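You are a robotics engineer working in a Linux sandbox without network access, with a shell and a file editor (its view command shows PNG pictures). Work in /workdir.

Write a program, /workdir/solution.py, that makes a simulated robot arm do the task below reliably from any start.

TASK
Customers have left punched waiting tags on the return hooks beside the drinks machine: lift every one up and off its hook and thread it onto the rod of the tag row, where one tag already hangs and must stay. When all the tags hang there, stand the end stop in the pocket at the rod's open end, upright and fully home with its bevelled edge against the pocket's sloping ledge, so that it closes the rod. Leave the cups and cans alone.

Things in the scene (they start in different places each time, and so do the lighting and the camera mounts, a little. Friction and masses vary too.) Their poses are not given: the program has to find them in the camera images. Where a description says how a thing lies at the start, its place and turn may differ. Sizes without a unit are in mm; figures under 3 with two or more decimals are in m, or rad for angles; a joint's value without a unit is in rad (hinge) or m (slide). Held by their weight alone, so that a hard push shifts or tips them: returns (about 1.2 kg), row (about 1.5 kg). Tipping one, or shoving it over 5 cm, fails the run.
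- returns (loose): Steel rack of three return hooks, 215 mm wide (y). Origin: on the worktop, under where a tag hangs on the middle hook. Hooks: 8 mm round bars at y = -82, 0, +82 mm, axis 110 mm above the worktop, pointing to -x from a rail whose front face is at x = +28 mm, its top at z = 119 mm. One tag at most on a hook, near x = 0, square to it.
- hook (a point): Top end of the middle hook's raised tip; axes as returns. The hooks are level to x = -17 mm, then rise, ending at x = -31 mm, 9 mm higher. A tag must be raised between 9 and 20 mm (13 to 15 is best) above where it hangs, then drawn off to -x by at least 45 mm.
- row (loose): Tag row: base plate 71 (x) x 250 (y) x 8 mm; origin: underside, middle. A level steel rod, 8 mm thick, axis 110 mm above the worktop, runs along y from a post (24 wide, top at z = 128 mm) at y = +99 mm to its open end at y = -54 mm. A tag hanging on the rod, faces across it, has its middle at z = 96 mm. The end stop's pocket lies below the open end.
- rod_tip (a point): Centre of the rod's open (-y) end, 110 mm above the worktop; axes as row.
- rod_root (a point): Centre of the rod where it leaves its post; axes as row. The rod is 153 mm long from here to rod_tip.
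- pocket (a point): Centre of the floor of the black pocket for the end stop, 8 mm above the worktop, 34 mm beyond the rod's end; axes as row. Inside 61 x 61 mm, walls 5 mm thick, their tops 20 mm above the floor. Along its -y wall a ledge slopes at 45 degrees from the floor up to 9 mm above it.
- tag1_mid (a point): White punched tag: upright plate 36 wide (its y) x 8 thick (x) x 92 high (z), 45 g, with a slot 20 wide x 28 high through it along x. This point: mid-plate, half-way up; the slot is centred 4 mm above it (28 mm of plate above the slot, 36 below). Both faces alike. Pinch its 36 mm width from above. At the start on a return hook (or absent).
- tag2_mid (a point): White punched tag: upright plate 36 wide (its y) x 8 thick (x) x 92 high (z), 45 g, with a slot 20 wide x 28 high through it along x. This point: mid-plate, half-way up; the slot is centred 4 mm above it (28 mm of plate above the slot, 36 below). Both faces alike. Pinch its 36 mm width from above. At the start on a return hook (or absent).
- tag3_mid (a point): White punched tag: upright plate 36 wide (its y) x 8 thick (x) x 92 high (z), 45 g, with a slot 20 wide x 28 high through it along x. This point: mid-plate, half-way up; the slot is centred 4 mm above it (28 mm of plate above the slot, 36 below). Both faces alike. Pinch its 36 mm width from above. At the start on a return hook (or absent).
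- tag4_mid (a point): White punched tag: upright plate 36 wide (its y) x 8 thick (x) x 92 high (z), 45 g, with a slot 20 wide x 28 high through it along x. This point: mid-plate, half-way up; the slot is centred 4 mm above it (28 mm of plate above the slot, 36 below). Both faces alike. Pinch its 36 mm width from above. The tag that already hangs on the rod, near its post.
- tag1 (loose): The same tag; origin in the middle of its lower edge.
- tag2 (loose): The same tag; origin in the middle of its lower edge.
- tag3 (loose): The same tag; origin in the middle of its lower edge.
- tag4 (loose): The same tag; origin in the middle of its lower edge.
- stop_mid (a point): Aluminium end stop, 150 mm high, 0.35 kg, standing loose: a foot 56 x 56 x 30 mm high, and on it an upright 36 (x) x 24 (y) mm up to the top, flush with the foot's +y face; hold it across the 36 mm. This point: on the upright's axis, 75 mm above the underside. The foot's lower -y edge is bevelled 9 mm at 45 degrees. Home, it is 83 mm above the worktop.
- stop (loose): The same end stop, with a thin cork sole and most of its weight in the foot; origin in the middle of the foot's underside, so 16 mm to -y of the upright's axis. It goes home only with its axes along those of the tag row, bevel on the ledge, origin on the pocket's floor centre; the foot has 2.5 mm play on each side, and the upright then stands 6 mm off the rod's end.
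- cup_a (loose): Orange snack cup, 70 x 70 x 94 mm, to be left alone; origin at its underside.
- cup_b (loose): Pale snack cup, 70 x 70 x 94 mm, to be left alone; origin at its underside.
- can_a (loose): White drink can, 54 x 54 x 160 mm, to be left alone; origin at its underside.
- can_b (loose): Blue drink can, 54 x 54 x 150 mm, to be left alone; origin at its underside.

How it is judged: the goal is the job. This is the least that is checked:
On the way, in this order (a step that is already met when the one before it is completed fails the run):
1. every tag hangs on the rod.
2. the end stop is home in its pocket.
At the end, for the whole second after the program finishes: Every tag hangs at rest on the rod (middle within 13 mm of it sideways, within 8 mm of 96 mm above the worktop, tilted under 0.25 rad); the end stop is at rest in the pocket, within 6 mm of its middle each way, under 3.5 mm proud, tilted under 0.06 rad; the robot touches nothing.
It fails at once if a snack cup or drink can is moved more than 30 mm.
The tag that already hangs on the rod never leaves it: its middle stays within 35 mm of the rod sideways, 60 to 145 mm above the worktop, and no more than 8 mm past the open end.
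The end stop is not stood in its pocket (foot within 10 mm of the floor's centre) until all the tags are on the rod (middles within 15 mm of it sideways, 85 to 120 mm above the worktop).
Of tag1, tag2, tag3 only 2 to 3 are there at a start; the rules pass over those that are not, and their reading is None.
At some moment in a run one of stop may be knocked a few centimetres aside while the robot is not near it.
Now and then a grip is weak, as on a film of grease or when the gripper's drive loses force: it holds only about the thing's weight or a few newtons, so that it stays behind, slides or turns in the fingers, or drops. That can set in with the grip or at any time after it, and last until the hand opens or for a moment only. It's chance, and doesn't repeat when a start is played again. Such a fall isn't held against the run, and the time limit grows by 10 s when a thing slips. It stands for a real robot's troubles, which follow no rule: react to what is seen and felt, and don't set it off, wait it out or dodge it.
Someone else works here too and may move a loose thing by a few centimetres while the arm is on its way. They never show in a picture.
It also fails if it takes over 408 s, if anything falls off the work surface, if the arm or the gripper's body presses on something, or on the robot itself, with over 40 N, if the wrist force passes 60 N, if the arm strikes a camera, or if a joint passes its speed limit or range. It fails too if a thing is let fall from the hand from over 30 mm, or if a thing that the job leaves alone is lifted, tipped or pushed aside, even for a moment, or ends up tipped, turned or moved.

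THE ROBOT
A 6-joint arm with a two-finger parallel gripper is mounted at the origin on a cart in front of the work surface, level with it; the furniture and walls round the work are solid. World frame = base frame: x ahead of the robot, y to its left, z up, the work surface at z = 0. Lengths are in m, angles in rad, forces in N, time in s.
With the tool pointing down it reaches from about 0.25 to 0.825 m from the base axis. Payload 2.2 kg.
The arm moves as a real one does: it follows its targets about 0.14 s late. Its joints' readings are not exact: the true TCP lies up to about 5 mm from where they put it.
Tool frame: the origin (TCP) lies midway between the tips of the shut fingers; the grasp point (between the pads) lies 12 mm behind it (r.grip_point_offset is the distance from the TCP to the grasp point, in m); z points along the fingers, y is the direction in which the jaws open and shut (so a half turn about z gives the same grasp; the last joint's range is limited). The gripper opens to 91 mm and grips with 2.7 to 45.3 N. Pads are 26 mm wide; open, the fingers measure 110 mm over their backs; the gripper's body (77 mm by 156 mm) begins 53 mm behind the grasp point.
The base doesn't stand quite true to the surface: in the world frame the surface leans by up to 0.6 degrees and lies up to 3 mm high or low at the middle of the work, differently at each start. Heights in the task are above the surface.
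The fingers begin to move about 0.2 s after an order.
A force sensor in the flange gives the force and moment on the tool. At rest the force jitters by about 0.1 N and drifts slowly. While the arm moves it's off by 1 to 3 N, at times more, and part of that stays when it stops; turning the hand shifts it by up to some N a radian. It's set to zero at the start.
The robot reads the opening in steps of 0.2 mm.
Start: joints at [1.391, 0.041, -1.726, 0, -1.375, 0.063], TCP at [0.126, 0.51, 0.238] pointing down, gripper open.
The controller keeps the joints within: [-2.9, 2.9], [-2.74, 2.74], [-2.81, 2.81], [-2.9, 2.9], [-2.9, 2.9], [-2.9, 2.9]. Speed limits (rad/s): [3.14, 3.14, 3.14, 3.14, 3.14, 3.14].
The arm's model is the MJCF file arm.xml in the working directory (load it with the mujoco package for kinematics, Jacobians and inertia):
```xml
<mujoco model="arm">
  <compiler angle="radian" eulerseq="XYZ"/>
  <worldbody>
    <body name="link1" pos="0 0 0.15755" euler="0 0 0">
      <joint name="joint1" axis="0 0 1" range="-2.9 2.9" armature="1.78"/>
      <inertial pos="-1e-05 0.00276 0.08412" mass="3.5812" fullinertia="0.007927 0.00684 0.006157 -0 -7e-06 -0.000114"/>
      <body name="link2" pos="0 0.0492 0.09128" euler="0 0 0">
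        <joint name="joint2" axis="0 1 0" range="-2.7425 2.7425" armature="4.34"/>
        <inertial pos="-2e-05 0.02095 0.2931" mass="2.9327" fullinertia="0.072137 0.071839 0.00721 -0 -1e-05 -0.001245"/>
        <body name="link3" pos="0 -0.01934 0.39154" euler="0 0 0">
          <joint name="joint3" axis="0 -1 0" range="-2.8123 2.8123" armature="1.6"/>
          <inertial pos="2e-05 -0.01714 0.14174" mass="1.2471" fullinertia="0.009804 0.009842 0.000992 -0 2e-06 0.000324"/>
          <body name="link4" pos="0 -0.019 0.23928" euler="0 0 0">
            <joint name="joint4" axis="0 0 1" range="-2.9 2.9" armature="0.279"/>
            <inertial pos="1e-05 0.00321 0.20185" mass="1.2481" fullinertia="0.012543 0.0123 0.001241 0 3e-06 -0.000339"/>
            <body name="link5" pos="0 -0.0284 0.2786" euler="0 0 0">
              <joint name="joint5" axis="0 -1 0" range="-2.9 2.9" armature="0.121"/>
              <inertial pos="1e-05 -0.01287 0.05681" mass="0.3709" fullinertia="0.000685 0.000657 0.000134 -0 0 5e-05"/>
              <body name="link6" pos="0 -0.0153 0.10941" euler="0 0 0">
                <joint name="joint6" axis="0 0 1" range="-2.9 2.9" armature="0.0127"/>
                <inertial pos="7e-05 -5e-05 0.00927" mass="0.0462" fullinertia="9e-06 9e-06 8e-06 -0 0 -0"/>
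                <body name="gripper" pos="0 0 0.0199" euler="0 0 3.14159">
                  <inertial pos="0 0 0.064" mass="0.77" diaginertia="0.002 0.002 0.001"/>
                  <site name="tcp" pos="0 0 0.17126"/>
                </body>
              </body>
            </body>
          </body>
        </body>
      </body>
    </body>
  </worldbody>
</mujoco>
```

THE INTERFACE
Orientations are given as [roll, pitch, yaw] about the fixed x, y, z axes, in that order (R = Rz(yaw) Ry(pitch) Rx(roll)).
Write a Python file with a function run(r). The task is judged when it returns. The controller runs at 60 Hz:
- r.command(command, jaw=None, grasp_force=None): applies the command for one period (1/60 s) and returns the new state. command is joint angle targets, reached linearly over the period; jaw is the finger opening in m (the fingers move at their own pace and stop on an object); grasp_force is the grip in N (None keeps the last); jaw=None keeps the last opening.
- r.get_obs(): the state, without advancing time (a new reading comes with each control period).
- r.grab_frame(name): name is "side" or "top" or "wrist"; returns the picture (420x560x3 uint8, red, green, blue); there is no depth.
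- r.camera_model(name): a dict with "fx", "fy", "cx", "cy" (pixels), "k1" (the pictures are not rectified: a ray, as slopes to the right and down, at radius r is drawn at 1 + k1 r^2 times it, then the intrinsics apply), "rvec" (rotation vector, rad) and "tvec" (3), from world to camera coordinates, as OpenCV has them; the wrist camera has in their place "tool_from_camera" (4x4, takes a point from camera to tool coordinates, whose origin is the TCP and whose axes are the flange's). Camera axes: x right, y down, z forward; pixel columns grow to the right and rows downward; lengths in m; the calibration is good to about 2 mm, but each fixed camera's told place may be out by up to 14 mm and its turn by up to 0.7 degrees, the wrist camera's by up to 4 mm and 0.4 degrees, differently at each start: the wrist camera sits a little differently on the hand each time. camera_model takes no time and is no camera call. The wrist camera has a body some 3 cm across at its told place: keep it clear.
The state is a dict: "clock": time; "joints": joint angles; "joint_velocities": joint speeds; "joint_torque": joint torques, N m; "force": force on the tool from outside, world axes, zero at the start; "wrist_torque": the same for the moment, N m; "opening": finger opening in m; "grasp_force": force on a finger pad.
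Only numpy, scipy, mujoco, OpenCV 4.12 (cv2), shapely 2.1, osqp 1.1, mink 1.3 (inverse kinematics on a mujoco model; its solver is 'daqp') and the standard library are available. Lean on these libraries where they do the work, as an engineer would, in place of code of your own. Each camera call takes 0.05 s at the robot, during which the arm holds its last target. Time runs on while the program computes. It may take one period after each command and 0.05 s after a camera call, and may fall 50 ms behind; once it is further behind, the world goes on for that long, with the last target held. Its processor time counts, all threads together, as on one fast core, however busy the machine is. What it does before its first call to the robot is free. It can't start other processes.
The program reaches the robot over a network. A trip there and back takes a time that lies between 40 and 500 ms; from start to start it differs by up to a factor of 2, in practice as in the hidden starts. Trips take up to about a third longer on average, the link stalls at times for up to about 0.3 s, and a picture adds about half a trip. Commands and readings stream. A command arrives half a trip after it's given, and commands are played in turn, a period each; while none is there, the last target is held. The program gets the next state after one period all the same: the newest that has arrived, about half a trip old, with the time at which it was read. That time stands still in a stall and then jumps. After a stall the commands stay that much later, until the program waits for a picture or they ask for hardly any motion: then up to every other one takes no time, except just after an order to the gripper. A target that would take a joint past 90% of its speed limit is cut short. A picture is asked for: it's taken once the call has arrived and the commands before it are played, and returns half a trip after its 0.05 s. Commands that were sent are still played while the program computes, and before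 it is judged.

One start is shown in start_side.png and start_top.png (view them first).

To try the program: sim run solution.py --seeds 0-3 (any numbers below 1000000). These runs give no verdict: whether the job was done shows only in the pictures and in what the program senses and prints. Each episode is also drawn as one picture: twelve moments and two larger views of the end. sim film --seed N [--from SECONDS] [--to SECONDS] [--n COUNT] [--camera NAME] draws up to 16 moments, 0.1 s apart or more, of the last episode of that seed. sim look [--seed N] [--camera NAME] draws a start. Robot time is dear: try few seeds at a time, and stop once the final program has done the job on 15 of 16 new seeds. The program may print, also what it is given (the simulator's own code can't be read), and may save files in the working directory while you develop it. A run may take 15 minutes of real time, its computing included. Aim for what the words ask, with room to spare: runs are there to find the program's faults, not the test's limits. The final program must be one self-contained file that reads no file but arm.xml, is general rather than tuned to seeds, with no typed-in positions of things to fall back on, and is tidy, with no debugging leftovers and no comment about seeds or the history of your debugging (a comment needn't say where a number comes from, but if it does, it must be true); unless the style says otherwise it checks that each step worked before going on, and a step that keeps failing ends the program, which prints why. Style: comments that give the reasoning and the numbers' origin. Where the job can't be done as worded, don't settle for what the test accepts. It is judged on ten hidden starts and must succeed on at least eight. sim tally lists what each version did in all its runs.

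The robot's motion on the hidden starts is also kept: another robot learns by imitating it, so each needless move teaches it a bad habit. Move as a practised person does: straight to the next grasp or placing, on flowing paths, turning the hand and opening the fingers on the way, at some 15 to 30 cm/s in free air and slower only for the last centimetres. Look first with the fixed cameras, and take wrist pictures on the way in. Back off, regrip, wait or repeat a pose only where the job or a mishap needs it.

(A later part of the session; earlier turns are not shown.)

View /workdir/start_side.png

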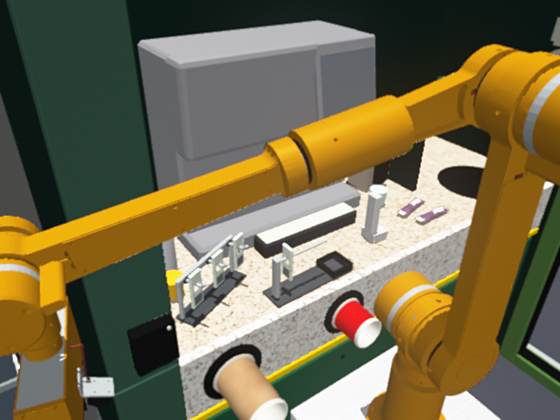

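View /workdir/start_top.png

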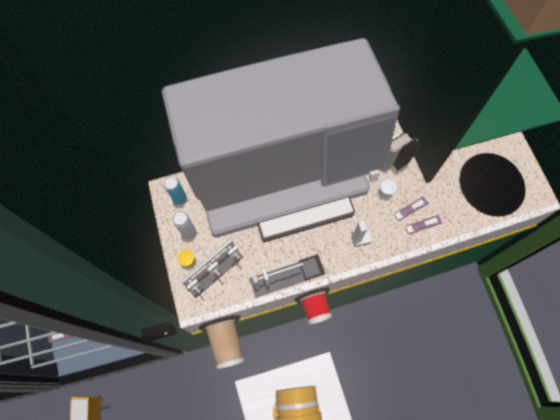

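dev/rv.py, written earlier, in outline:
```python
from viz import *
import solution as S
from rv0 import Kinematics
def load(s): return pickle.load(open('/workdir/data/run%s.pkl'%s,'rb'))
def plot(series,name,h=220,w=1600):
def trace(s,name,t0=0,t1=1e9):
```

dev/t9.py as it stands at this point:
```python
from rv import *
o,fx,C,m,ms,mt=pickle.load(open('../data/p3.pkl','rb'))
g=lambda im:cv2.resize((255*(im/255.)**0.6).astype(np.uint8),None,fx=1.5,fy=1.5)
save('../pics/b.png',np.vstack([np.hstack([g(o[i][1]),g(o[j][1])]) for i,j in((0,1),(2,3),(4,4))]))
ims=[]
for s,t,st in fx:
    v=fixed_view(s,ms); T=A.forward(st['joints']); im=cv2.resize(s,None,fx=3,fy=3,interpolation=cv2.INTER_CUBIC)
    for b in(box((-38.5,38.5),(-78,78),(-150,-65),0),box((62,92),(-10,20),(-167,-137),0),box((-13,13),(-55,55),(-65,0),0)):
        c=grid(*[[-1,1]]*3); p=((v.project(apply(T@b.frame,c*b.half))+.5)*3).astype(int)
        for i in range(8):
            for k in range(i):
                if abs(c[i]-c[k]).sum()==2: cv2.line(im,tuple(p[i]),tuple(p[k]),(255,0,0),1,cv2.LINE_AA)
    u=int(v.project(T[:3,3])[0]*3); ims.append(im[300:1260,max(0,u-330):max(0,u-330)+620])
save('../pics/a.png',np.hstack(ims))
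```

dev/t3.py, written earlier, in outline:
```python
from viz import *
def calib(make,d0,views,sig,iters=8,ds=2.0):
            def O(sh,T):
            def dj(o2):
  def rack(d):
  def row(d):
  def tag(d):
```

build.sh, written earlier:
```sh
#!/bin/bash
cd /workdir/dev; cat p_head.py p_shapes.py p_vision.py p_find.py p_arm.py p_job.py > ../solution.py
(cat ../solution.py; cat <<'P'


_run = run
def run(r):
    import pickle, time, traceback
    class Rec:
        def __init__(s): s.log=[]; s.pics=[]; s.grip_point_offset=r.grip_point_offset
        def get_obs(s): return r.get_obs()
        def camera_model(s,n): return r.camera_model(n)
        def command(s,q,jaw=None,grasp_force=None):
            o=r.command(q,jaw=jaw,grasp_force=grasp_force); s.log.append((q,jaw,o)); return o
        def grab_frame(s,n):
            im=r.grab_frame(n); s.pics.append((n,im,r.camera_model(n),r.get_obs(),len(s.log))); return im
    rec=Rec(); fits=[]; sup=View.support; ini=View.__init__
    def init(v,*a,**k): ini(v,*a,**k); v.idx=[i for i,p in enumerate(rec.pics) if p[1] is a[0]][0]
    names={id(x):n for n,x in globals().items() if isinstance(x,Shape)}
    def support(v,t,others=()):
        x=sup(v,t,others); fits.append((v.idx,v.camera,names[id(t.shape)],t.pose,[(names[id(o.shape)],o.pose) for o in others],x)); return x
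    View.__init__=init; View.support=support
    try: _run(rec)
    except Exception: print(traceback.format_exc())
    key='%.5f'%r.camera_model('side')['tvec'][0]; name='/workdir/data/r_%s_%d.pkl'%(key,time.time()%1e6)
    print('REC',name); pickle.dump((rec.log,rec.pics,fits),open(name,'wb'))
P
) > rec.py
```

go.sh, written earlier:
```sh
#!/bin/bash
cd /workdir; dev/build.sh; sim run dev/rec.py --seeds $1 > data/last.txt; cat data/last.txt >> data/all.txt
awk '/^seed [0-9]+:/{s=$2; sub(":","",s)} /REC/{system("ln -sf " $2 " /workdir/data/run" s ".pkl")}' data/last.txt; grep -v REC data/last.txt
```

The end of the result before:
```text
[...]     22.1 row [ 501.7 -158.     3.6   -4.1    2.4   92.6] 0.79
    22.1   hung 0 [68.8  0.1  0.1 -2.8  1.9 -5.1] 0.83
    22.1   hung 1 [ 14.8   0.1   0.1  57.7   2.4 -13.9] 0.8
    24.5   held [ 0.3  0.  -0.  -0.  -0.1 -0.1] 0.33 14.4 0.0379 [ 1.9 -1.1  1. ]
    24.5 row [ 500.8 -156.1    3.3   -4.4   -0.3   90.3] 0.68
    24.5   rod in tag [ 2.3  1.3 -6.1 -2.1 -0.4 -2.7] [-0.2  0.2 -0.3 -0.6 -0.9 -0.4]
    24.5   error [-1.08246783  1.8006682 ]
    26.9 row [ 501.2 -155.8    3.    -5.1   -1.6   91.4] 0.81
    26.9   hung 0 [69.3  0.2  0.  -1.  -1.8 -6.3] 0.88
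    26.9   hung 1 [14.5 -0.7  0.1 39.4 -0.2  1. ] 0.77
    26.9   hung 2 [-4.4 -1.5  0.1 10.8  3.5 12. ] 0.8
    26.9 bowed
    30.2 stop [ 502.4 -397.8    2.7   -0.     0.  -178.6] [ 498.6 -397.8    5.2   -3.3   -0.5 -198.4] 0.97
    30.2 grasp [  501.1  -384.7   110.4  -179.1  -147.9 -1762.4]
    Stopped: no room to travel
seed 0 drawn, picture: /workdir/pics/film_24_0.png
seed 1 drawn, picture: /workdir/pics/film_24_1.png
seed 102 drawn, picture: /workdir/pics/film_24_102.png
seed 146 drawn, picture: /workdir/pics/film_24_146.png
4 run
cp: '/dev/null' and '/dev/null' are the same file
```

```bash
cd /workdir; sim film --seed 102 --from 16.8 --to 21.3 --n 16 --camera wrist; cd dev; cat > t9.py <<'E'
from rv import *
o,fx,C,m,ms,mt=pickle.load(open('../data/p3.pkl','rb'))
ims=[]
def wire(im,v,T,sc):
    # cylinder along y in link5 frame
    for y in(-.05,0,.05,.075):
        a=np.linspace(0,6.3,40); p=((v.project(apply(T,np.c_[.035*np.cos(a),0*a+y,.035*np.sin(a)]))+.5)*sc).astype(np.int32); cv2.polylines(im,[p],False,(255,0,0) if y else (0,0,255),1,cv2.LINE_AA)
s,t,st=fx[0]; A.forward(st['joints']); b=A.data.body('link5'); T=np.eye(4); T[:3,:3]=b.xmat.reshape(3,3); T[:3,3]=b.xpos
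for img,mm,sc in((s,ms,4),(t,mt,7)):
    v=fixed_view(img,mm); im=cv2.resize(img,None,fx=sc,fy=sc,interpolation=cv2.INTER_CUBIC); wire(im,v,T,sc); u=(v.project(T[:3,3])*sc).astype(int); im=np.pad(im,((400,400),(400,400),(0,0))); ims.append(im[u[1]:u[1]+800,u[0]:u[0]+800])
save('../pics/a.png',np.hstack(ims))
g=pose((.5307,-.4823,.107),(-.0037,.182,-3.0232))@DOWN
for by in(0.095,.06,0):
    q=A.inverse(backed(g,by)); A.forward(q); b=A.data.body('link5'); print(by,b.xpos*1000,b.xmat.reshape(3,3)[:,1],A.clearance([backed(g,by)],.066,()))
sheet(102,'../pics/b.png',[6,7,8,9],1.5,2); trace(102,'../pics/c.png',15.5,21.5)
E
python t9.py; cd ..; sim film --seed 0 --from 40.4 --to 42.1 --n 4 --camera top
```

View /workdir/pics/a.png

View /workdir/pics/b.png

View /workdir/pics/c.png

View /workdir/pics/part_3_102.png

```text
picture: /workdir/pics/part_3_102.png
0.095 [ 544.7  -518.36  500.97] [0.68 0.73 0.08] 0.008
0.06 [ 544.39 -514.19  466.22] [0.68 0.73 0.08] 0.008
0 [ 543.87 -507.05  406.65] [0.68 0.73 0.08] 0.008
picture: /workdir/pics/part_4_0.png
```

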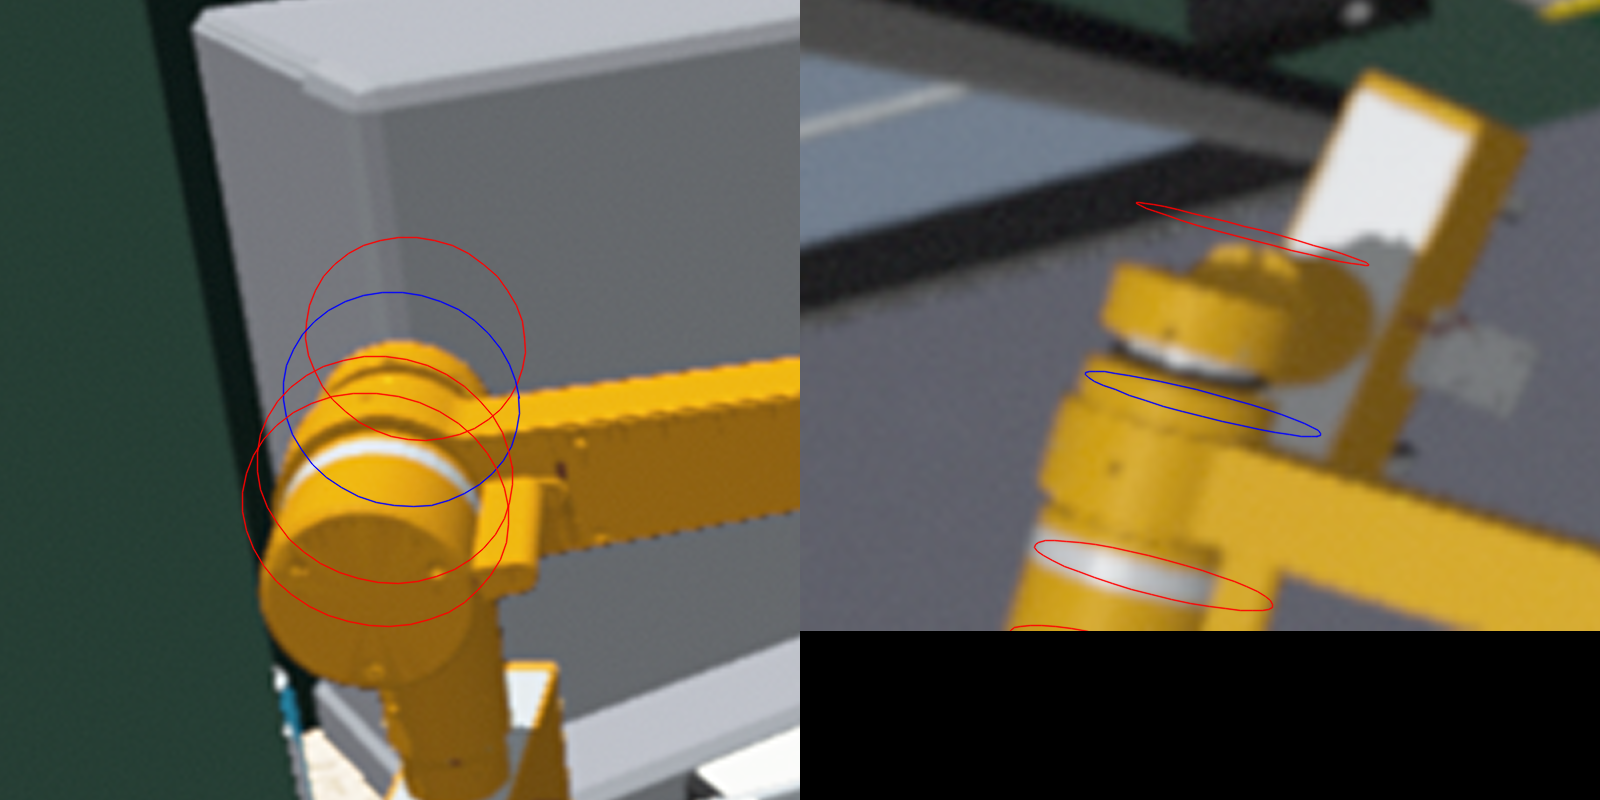

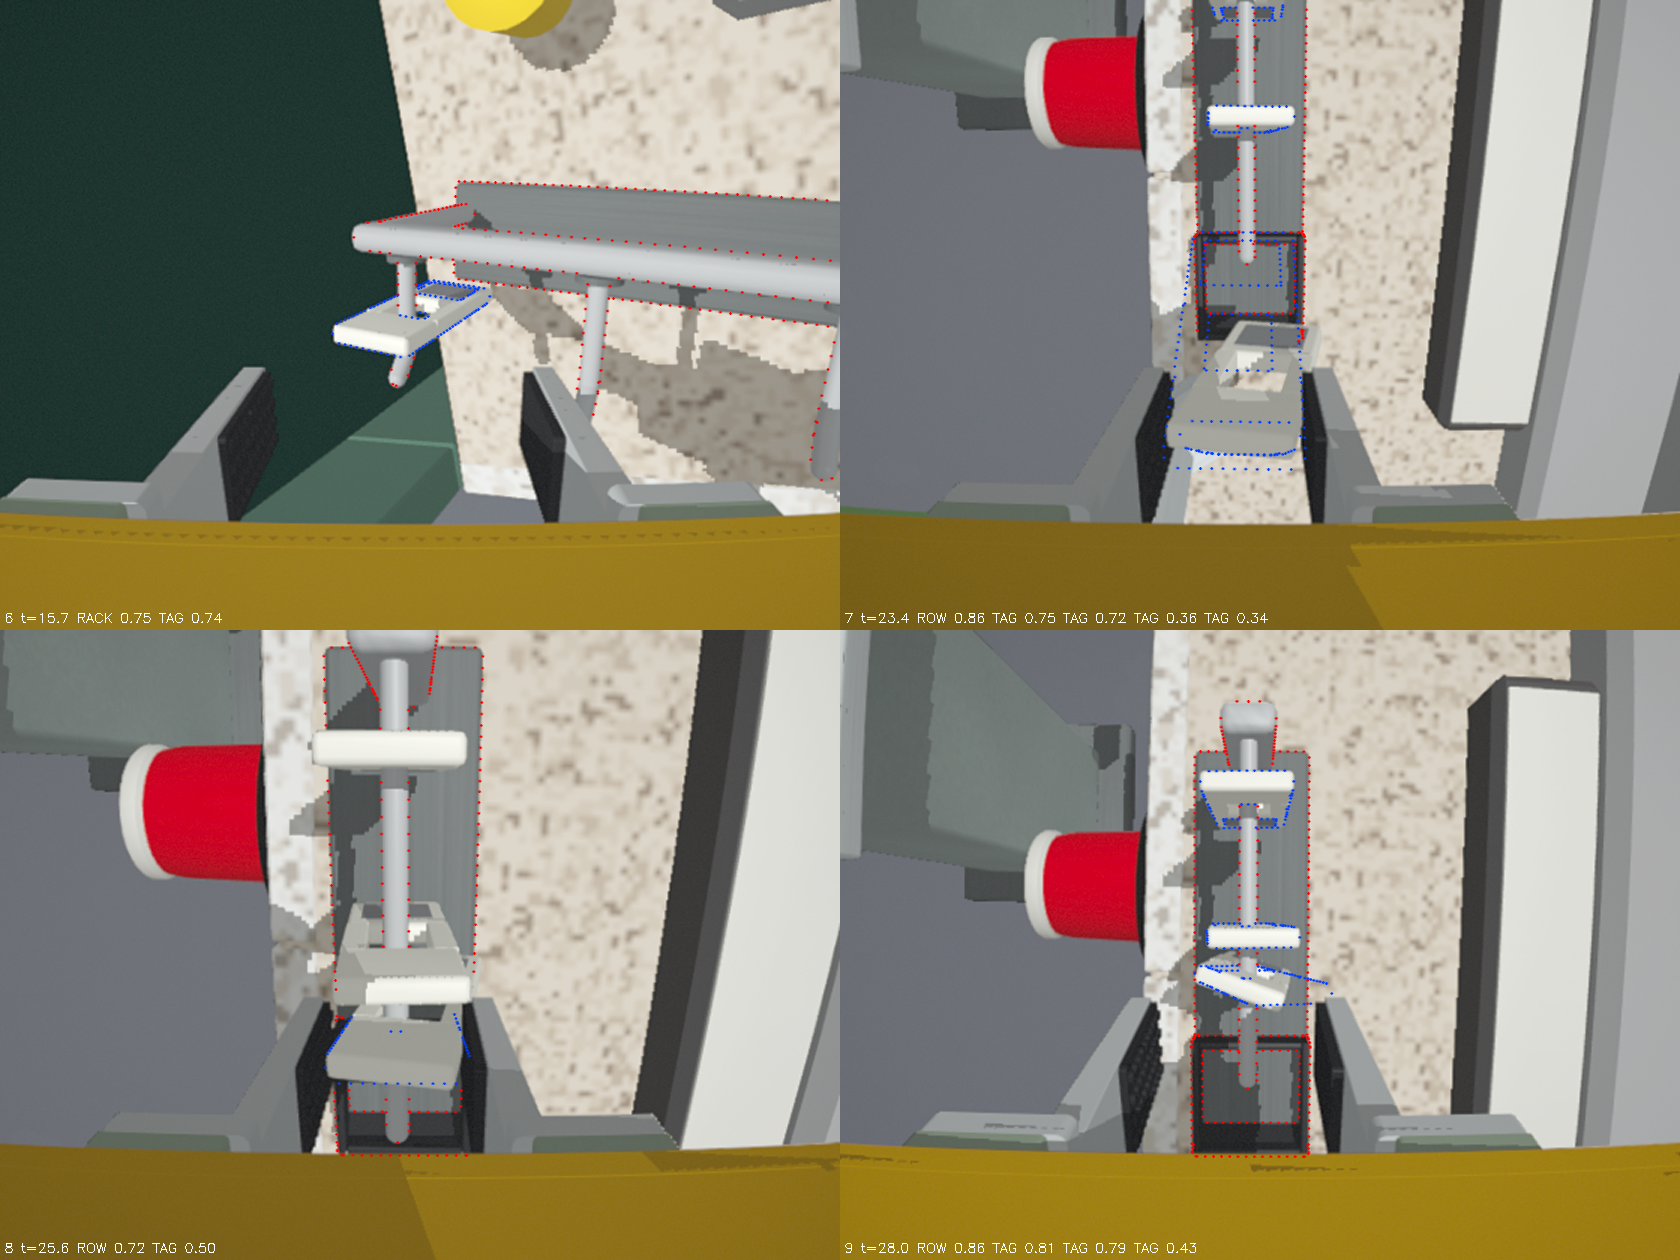

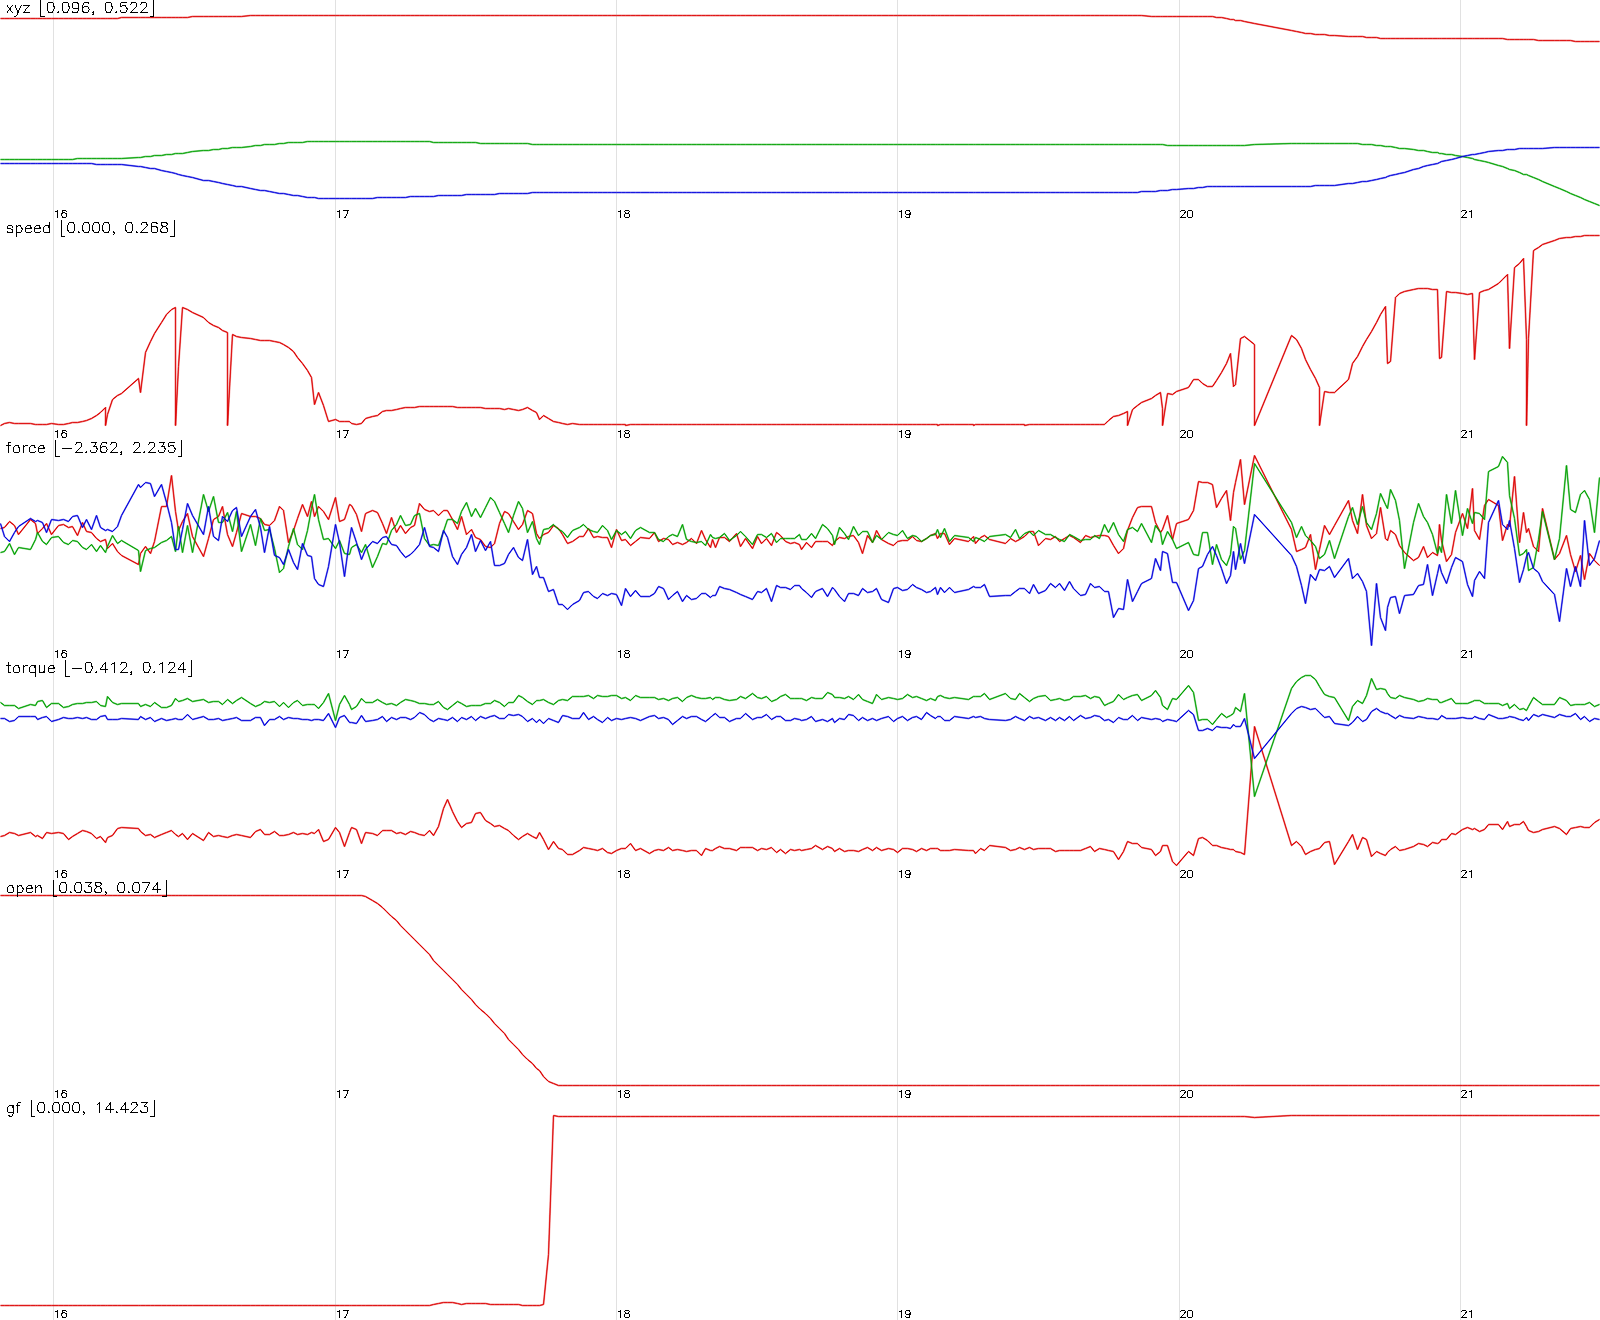

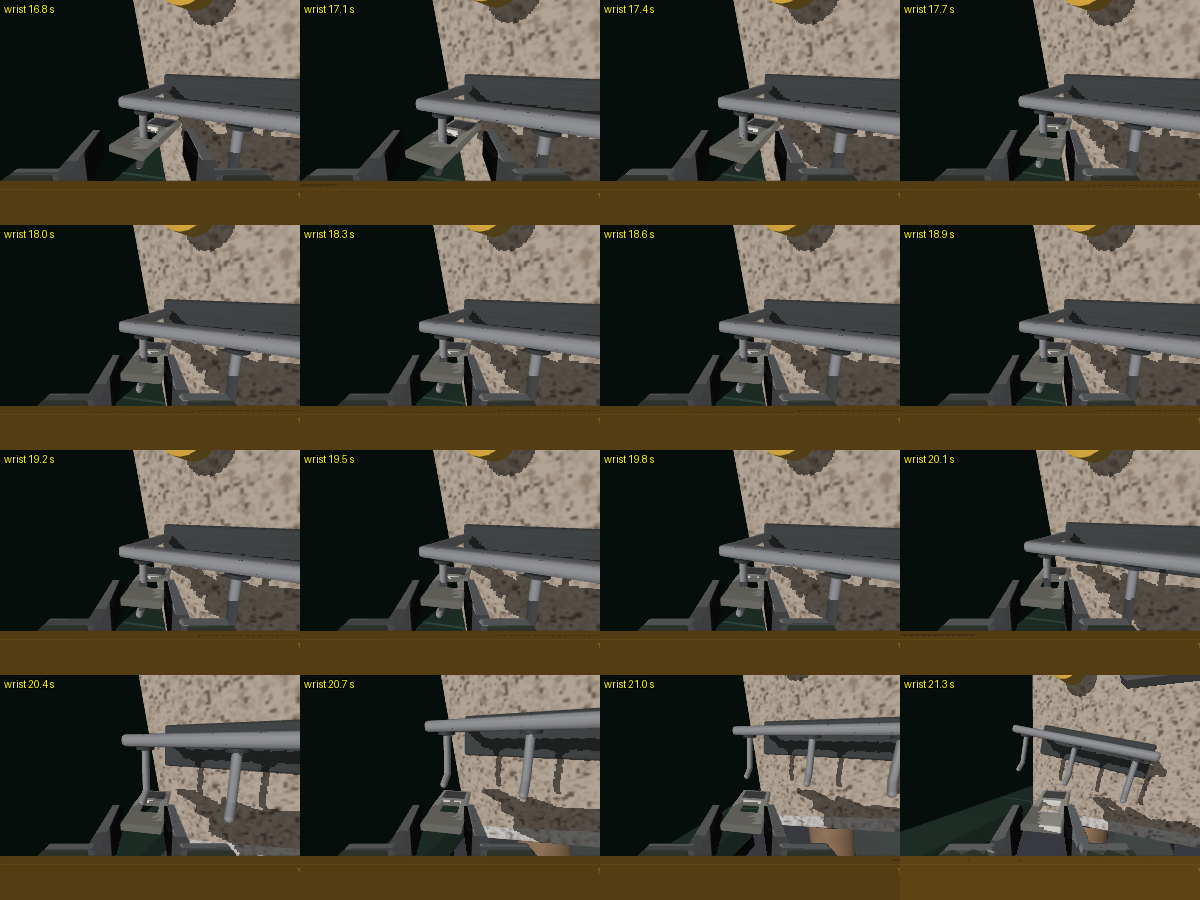

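```bash
cd /workdir/dev; cat > t14.py <<'E'
from rv import *
from t3 import calib
views=[];Z=[]
for f in glob.glob('../data/r_*.pkl'):
    log,pics,fits=pickle.load(open(f,'rb'))
    for i,p in enumerate(pics):
        fs=[x for x in fits if x[0]==i and x[2]=='RACK' and p[0]=='wrist']
        if not fs: continue
        x=max(fs,key=lambda x:x[5][0]); v=View(p[1],p[2],x[1],350)
        tags=[t for t in fits if t[0]==i and t[2]=='TAG' and t[5][0]>.55]; F=[Thing(FINGER,b) for a,b in x[4] if a=='FINGER']
        for t in tags:
            ft=settle(v,Thing(TAG,t[3]),(.005,.003,.005,.01,.01,.04),F+[Thing(RACK,x[3])]); Z.append(d6(inv(x[3])@ft.pose)[[0,2]]-(0,114))
        views.append((v,x[3],F+[Thing(TAG,t[3]) for t in tags]))
print(len(views),'tag z vs rack',np.mean(Z,0),np.std(Z,0))
def rack(d):
    S=Shape([box((d[0],d[1]),(-d[2],d[2]),(0,d[3]),DARK,1),box((28,d[4]),(-d[5],d[5]),(d[6],119),METAL,d[7]),*(bar((d[8],y,8),(d[8],y,104),d[10]) for y in(-d[9],d[9])),
     *(bar((26,y,110),(-17,y,110),d[13]) for y in(-82,0,82)),*(bar((-17,y,110),(d[11],y,d[12]),d[13]) for y in(-82,0,82))],5)
    return lambda T:[Thing(S,T)]
d,P=calib(rack,[-7,52.5,107.5,7,40,106,101,5.3,34,100,5.7,-27,118,4],views[:20],[.004]*3+[.008]*3,iters=5)
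print(np.mean([d6(inv(v[1])@p) for v,p in zip(views,P)],0))
E
python t14.py | grep -v '^    \['
```

```text
20 tag z vs rack [ 0.03 -0.22] [3.16 1.91]
dims [ -8.2   51.69 107.48   5.69  39.15 105.9  110.71   4.35  33.46 100.36   5.87 -27.27 119.02   3.84] 
  +- [0.21 0.15 0.21 0.62 0.13 0.2  0.71 0.45 0.13 0.12 0.05 0.15 0.21 0.02]
[ 0.74  0.01 -0.13  0.24 -4.31  0.41]
```

```bash
cd /workdir/dev; wc -l p_*.py; cat p_head.py p_shapes.py p_vision.py
```

```bash
cd /workdir/dev; cat p_find.py p_arm.py
```

```bash
cd /workdir/dev; cat p_job.py; cat build.sh go.sh; cat t11.py; cat rv.py
```

View /workdir/start_side.png

View /workdir/start_top.png

```text
  314 p_arm.py
  146 p_find.py
  103 p_head.py
  406 p_job.py
  100 p_shapes.py
  194 p_vision.py
 1263 total
"""Move the waiting tags from the return hooks to the tag row, then close the rod with the stop.

The fixed cameras say roughly where the rack, the row and the stop are. Every grasp and every
placing is then aimed by one wrist picture, taken on the way in, in which the outline of a box
model of the thing is fitted to the picture's edges. What is held is measured in the same picture
as its target, so the errors of the joint readings and of the camera's mount largely cancel.

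Lengths are in metres and angles in radians. Poses are 4x4 matrices.
"""
from collections import deque, namedtuple
from itertools import product

import cv2
import mujoco
import numpy as np
from scipy.ndimage import maximum_filter
from scipy.spatial.transform import Rotation

MM = 0.001
cv2.setNumThreads(1)  # all threads' time is counted, so more of them gain nothing


class Failure(Exception):
    """A step that cannot be done, or keeps failing."""


class NoRoom(Failure):
    """No way of making a move keeps clear of the surroundings and within the joints' ranges."""


class Mishap(Exception):
    """A step went wrong in a way that another try may put right."""


class Bump(Mishap):
    """The hand met something on a path that should have been free."""


class Dropped(Mishap):
    """What the fingers held is no longer between them."""


# ---------------------------------------------------------------------------------------------
# Poses
# ---------------------------------------------------------------------------------------------

def pose(xyz=(0, 0, 0), turn=(0, 0, 0)):
    """The pose with a given origin and rotation vector."""
    T = np.eye(4)
    T[:3, :3] = cv2.Rodrigues(np.asarray(turn, float))[0]
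    T[:3, 3] = xyz
    return T


def shift(x=0.0, y=0.0, z=0.0):
    return pose((x, y, z))


def about_x(angle):
    return pose(turn=(angle, 0, 0))


def about_y(angle):
    return pose(turn=(0, angle, 0))


def about_z(angle):
    return pose(turn=(0, 0, angle))


def inv(T):
    return np.linalg.inv(T)


def apply(T, points):
    return np.asarray(points) @ T[:3, :3].T + T[:3, 3]


def yaw_of(T):
    return np.arctan2(T[1, 0], T[0, 0])


def level(T):
    """The same place and heading, with no lean."""
    return pose(T[:3, 3], (0, 0, yaw_of(T)))


def at_height(T, z):
    return shift(z=z - T[2, 3]) @ T


def distance(A, B):
    return np.linalg.norm(A[:3, 3] - B[:3, 3])


def angle_between(A, B):
    return np.arccos(np.clip((np.trace(A[:3, :3].T @ B[:3, :3]) - 1) / 2, -1, 1))


def unit(v):
    return v / (np.linalg.norm(v, axis=-1, keepdims=True) + 1e-12)


# ---------------------------------------------------------------------------------------------
# What the things look like. Sizes here are in mm. Those the task does not give (the rack's
# plate and legs, the post's depth, the tag's label, the rounding of edges, the fingers) were
# measured in wrist pictures.
# ---------------------------------------------------------------------------------------------

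BLACK, DARK, METAL, WHITE, BACKGROUND = range(5)  # tones: they tell an edge's sign
Box = namedtuple("Box", "frame half radius tone")


def box(x, y, z, tone, radius=0.0):
    """A box with rounded edges, from its extents along x, y and z."""
    extents = np.sort(np.array([x, y, z], float)) * MM
    return Box(pose(extents.mean(1)), np.diff(extents)[:, 0] / 2, radius * MM, tone)


def bar(start, end, radius):
    """A round steel bar with domed ends, from the centres of the domes."""
    start, end = np.array(start) * MM, np.array(end) * MM
    length = np.linalg.norm(end - start)
    frame = pose((start + end) / 2, Rotation.align_vectors(end - start, [1, 0, 0])[0].as_rotvec())
    return Box(frame, np.array([length / 2, 0, 0]) + radius * MM, radius * MM, METAL)


class Shape:
    """A rigid set of boxes, with points along all their edges from which outlines are picked."""

    def __init__(self, boxes, spacing):
        self.boxes, self.spacing = boxes, spacing * MM
        self.frames = np.array([b.frame for b in boxes])
        self.halves = np.array([b.half for b in boxes])
        self.radii = np.array([b.radius for b in boxes])
        self.tones = np.array([b.tone for b in boxes])
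        rows = []
        for index, b in enumerate(boxes):
            core, axes = b.half - b.radius, b.frame[:3, :3].T
            for i, sj, sk in product(range(3), (-1, 1), (-1, 1)):
                j, k = (i + 1) % 3, (i + 2) % 3
                count = max(1, round(2 * core[i] / self.spacing))
                middle = b.frame[:3, 3] + sj * core[j] * axes[j] + sk * core[k] * axes[k]
                for t in (2 * np.arange(count) + 1) / count - 1:
                    rows.append([*(middle + t * core[i] * axes[i]), *axes[i],
                                 *(sj * axes[j]), *(sk * axes[k]), index])
        rows = np.array(rows)
        self.points, self.along, self.face_a, self.face_b = np.split(rows[:, :12], 4, axis=1)
        self.owner = rows[:, 12].astype(int)


HOOKS = (-82, 0, 82)
WIDTH = 0.036  # of a tag, and of the stop's upright, where the fingers pinch them
RACK = Shape([
    box((-7, 52.5), (-107.5, 107.5), (0, 7), DARK, 1),
    box((28, 40), (-106, 106), (101, 119), METAL, 5.5),
    *(bar((34, y, 8), (34, y, 104), 5.7) for y in (-100, 100)),
    *(bar((26, y, 110), (-17, y, 110), 4) for y in HOOKS),
    *(bar((-17, y, 110), (-27, y, 118), 4) for y in HOOKS),
], spacing=5)

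ROW = Shape([
    box((-35.5, 35.5), (-125, 125), (0, 8), DARK, 1),
    box((-11.5, 11.5), (99, 112.5), (8, 128), METAL, 4.5),
    bar((0, 99, 110), (0, -50, 110), 4),
    *(box((30.8 * s, 35.5 * s), (-123.5, -52.5), (8, 28), BLACK, 0.5) for s in (-1, 1)),
    *(box((-35.5, 35.5), (-88 + 30.8 * s, -88 + 35.5 * s), (8, 28), BLACK, 0.5) for s in (-1, 1)),
    box((-30.5, 30.5), (-118.5, -109.5), (8, 8.5), BLACK),  # where the ledge meets the floor
], spacing=5)

# A tag's frame is at the top of its slot, the point it hangs from.
TAG = Shape([
    box((-4, 4), (-18, 18), (0, 28), WHITE, 2),
    box((-4, 4), (-18, 18), (-64, -28), WHITE, 2),
    *(box((-4, 4), (10 * s, 18 * s), (-30, 2), WHITE, 2) for s in (-1, 1)),
    *(box((4 * s, 4.3 * s), (-13, 13), (-57.5, -34.3), DARK) for s in (-1, 1)),  # printed label
], spacing=3)

# As something in the way a tag counts as solid: what shows through a slot only misleads.
TAG_SLAB = Shape([box((-4.5, 4.5), (-18.5, 18.5), (-64, 28.5), WHITE)], spacing=50)

STOP = Shape([
    box((-28, 28), (-28, 28), (9, 30), METAL, 0.5),
    box((-28, 28), (-19, 28), (0, 9), METAL, 0.5),
    box((-18, 18), (4, 28), (30, 150), METAL, 3),
], spacing=4)

# One finger in tool axes, its gripping face at y = 0.
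PAD_BOX = box((-12, 12), (0, 3), (-42, -2), BLACK)
PAD = Shape([PAD_BOX], spacing=2)
FINGER = Shape([PAD_BOX, box((-13.5, 13.5), (3, 11), (-80, 0), METAL)], spacing=50)

Thing = namedtuple("Thing", "shape pose")


def solid(things):
    return [Thing(TAG_SLAB, t.pose) if t.shape is TAG else t for t in things]


def fingers(tool, opening, shape=FINGER):
    return [Thing(shape, tool @ about_z(a) @ shift(y=opening / 2)) for a in (0, np.pi)]


# ---------------------------------------------------------------------------------------------
# Fitting outlines to pictures
# ---------------------------------------------------------------------------------------------

# Points of a thing's outline: in the world, in the picture, the outward normal in the picture,
# and what the edge should look like there.
Outline = namedtuple("Outline", "points pixels normals brighter on_background tone")


class View:
    """One picture with its camera, prepared for edge search."""

    def __init__(self, picture, model, camera, last_row=419):
        self.model, self.last_row = model, last_row
        self.set_camera(camera)
        rgb = cv2.GaussianBlur(picture.astype(np.float32), (0, 0), 0.6)
        # The worktop is warm and the things are grey, in light and in shadow alike, so the
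        # red/blue ratio shows them where brightness does not. The worktop's speckles are warmer
        # still, and an opening removes them.
        warmth = cv2.log((rgb[..., 0] + 8) / (rgb[..., 2] + 8))
        warmth = cv2.morphologyEx(warmth, cv2.MORPH_OPEN, np.ones((3, 3)))
        self.planes = cv2.merge([cv2.transform(rgb, np.full((1, 3), 1 / 3)), warmth])
        self._slopes = {}

    def set_camera(self, camera):
        self.camera, self.eye, self.from_world = camera, camera[:3, 3], inv(camera)

    def pixels_of(self, x, y, z):
        """Pixels of points in camera coordinates."""
        m = self.model
        z = np.maximum(z, 0.01)
        a, b = x / z, y / z
        gain = 1 + float(m["k1"]) * np.minimum(a * a + b * b, 1.5)  # the lens model folds beyond
        return (float(m["fx"]) * a * gain + float(m["cx"]),
                float(m["fy"]) * b * gain + float(m["cy"]))

    def project(self, points):
        return np.stack(self.pixels_of(*np.moveaxis(apply(self.from_world, points), -1, 0)), -1)

    def shows(self, pixels):
        u, v = pixels[..., 0], pixels[..., 1]
        return (u > 3) & (u < 556) & (v > 3) & (v < self.last_row - 3)

    def outline(self, thing, others=()):
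        """The thing's outline as this camera sees it, less what is hidden or has no contrast."""
        shape, T = thing
        eye = apply(inv(T), self.eye)
        sight = eye - shape.points
        facing = ((sight * shape.face_a).sum(1) > 0) != ((sight * shape.face_b).sum(1) > 0)
        pick = np.flatnonzero(facing)
        out = unit(np.cross(shape.along[pick], sight[pick]))
        out *= np.sign((out * (shape.face_a[pick] + shape.face_b[pick])).sum(1))[:, None]
        owner = shape.owner[pick]
        points = apply(T, shape.points[pick] + out * shape.radii[owner, None])
        along, out = shape.along[pick] @ T[:3, :3].T, out @ T[:3, :3].T

        # Follow the ray that passes a pixel outside each point to the first other box it meets.
        rays = points - self.eye
        rays += out * np.linalg.norm(rays, axis=1, keepdims=True) / self.model["fx"]
        everything = [thing, *solid(others)]
        frames = np.concatenate([t.pose @ t.shape.frames for t in everything])
        halves = np.concatenate([t.shape.halves - 0.2 * t.shape.radii[:, None] for t in everything])
        tones = np.concatenate([t.shape.tones for t in everything])
        enter, leave = 0.0, np.inf
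        for axis in range(3):
            start = ((self.eye - frames[:, :3, 3]) * frames[:, :3, axis]).sum(1)
            rate = 1 / (rays @ frames[:, :3, axis].T + 1e-12)
            middle, span = -start * rate, halves[:, axis] * np.abs(rate)
            enter, leave = np.maximum(enter, middle - span), np.minimum(leave, middle + span)
        enter[enter > leave] = np.inf
        enter[np.arange(len(pick)), owner] = np.inf
        depth = enter.min(1)
        tone = shape.tones[owner]
        behind = np.where(np.isfinite(depth), tones[enter.argmin(1)], BACKGROUND)

        pixels = self.project(points)
        tangents = self.project(points + shape.spacing * along) - pixels
        normals = unit(tangents)[:, ::-1] * (1, -1)
        normals *= np.sign((normals * (self.project(points + MM * out) - pixels)).sum(1))[:, None]
        keep = (depth > 0.985) & (behind != tone) & self.shows(pixels)
        # Thin out foreshortened edges to about a point every two pixels (golden-ratio dither).
        keep &= pick * 0.618 % 1 < np.linalg.norm(tangents, axis=1) / 2
        brighter = np.where(np.minimum(tone, behind) <= DARK, np.sign(behind - tone), 0)
        fields = points, pixels, normals, brighter, behind == BACKGROUND, tone
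        return Outline(*(field[keep] for field in fields))

    @staticmethod
    def edge_strength(outline, brightness_step, warmth_step):
        """How well outward steps (a row per outline point) suit the edge expected; 1 is clear."""
        sign = outline.brighter[:, None].astype(np.float32)
        # An edge of unknown sign counts for less: speckles and shadows make such edges too.
        bright = np.where(sign == 0, 0.6 * np.abs(brightness_step), sign * brightness_step)
        warm = np.maximum(outline.on_background[:, None] * warmth_step, 0.6 * np.abs(warmth_step))
        warm = warm * (outline.tone[:, None] > DARK)  # the ratio is noise on dark parts
        return np.hypot(np.maximum(bright, 0) / 0.25, warm / 0.06)

    def edges_near(self, outline, reach):
        """Offsets (pixels, outward) and weights of the edges that cross each point's normal."""
        offsets = np.arange(-reach - 1.5, reach + 1.6, 0.5)
        spots = outline.pixels[:, None] + offsets[:, None] * outline.normals[:, None]
        profile = cv2.remap(self.planes, spots.astype(np.float32), None, cv2.INTER_LINEAR,
                            borderMode=cv2.BORDER_REPLICATE)
        step = profile[:, 4:] - profile[:, :-4]
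        # Scaled by the local peak rather than point by point, which would pull edges to the dark.
        peak = cv2.dilate(np.ascontiguousarray(profile[..., 0]), np.ones((1, 15)))[:, 2:-2]
        s = self.edge_strength(outline, step[..., 0] / (peak + 10), step[..., 1])
        before, here, after = s[:, :-2], s[:, 1:-1], s[:, 2:]
        is_peak = (here >= before) & (here > after) & (here > 0.25)
        vertex = 0.5 * (before - after) / np.minimum(before - 2 * here + after, -1e-6)
        return offsets[3:-3] + 0.5 * vertex * is_peak, np.minimum(here, 1) * is_peak

    def slopes(self, blur):
        """Brightness and warmth gradients at a coarse scale, in units of an edge's full step."""
        if blur not in self._slopes:
            planes = cv2.GaussianBlur(self.planes, (0, 0), blur)
            peak = cv2.dilate(np.ascontiguousarray(planes[..., 0]), np.ones((5, 5))) + 10
            gain = blur * np.sqrt(2 * np.pi) / 2
            (bx, wx), (by, wy) = (cv2.split(cv2.Sobel(planes, -1, *d, ksize=1, scale=gain))
                                  for d in ((1, 0), (0, 1)))
            slopes = cv2.merge([bx / peak, by / peak, wx, wy])
            slopes[self.last_row:] = 0
            self._slopes[blur] = slopes
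        return self._slopes[blur]

    def scan(self, thing, moves, blur, others=(), samples=70):
        """Coarse match (0 to 1) of the thing's outline after each of many translations."""
        outline = self.outline(thing, others)
        count = len(outline.points)
        if count < 8:
            return np.zeros(len(moves))
        pick = np.linspace(0, count - 1, min(count, samples)).astype(int)
        outline = Outline(*(field[pick] for field in outline))
        points = apply(self.from_world, outline.points).astype(np.float32)
        moves = (moves @ self.camera[:3, :3]).astype(np.float32)
        u, v = self.pixels_of(*(points[:, i, None] + moves[:, i] for i in range(3)))
        bx, by, wx, wy = cv2.split(cv2.remap(self.slopes(blur), u, v, cv2.INTER_NEAREST))
        nx, ny = outline.normals.T.astype(np.float32)[..., None]
        across = self.edge_strength(outline, bx * nx + by * ny, wx * nx + wy * ny)
        # Edges that run the wrong way count against the match, so that clutter scores low.
        along = np.hypot((bx * ny - by * nx) / 0.25, (wx * ny - wy * nx) / 0.1)
        return np.minimum(across / (1 + along), 1).mean(0)

    def support(self, thing, others=()):
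        """The share of the thing's outline that lies on edges, and how many points show."""
        outline = self.outline(thing, others)
        if len(outline.points) < 8:
            return 0.0, 0
        offsets, weights = self.edges_near(outline, 3)
        return (weights * np.exp(-0.5 * offsets ** 2)).max(1).mean(), len(outline.points)

    def refine(self, things, frame, sigma, others=(), reach=6):
        """The rigid motion that lays the things' outlines on the picture's edges.

        sigma says how far they may be off along and about the axes of frame. Each outline point
        is drawn to the edges near it, within a window that narrows as the fit settles.
        """
        prior = np.diag(1 / np.square(sigma))
        total, motion = np.zeros(6), np.eye(4)
        for windows in (np.geomspace(reach / 1.5, 1.5, 5), (1.5, 1.2, 1.0), (1.0, 0.8, 0.8)):
            moved = [Thing(t.shape, motion @ t.pose) for t in things]
            parts = [self.outline(t, [*others, *moved[:i], *moved[i + 1:]])
                     for i, t in enumerate(moved)]
            outline = Outline(*map(np.concatenate, zip(*parts)))
            if len(outline.points) < 8:
                break
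            offsets, weights = self.edges_near(outline, max(3, np.ceil(2 * windows[0])))
            axes, arms = frame[:3, :3].T, outline.points - (motion @ frame)[:3, 3]
            gradient = ((self.project(outline.points + 1e-5 * axes[:, None]) - outline.pixels)
                        * outline.normals).sum(2).T / 1e-5
            J = np.hstack([gradient, np.cross(arms @ axes.T, gradient)])
            step = np.zeros(6)
            for window in windows:
                pull = weights * np.exp(-0.5 * ((offsets - (J @ step)[:, None]) / window) ** 2)
                # Neighbouring points err together, so each is trusted to two windows only.
                trust = 1 / (pull.sum(1) + 0.2) / (2 * window) ** 2
                step = np.linalg.solve(J.T @ (J * (pull.sum(1) * trust)[:, None]) + prior,
                                       J.T @ ((pull * offsets).sum(1) * trust) - prior @ total)
            total += step
            motion = frame @ pose(total[:3], total[3:]) @ inv(frame)
        return motion


def grid(*axes):
    return np.stack(np.meshgrid(*axes, indexing="ij"), -1).reshape(-1, len(axes))


def either_side(span, step):
    return step * np.arange(-round(span / step), round(span / step) + 1)


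def fixed_view(picture, model):
    return View(picture, model, inv(pose(model["tvec"], model["rvec"])))
```

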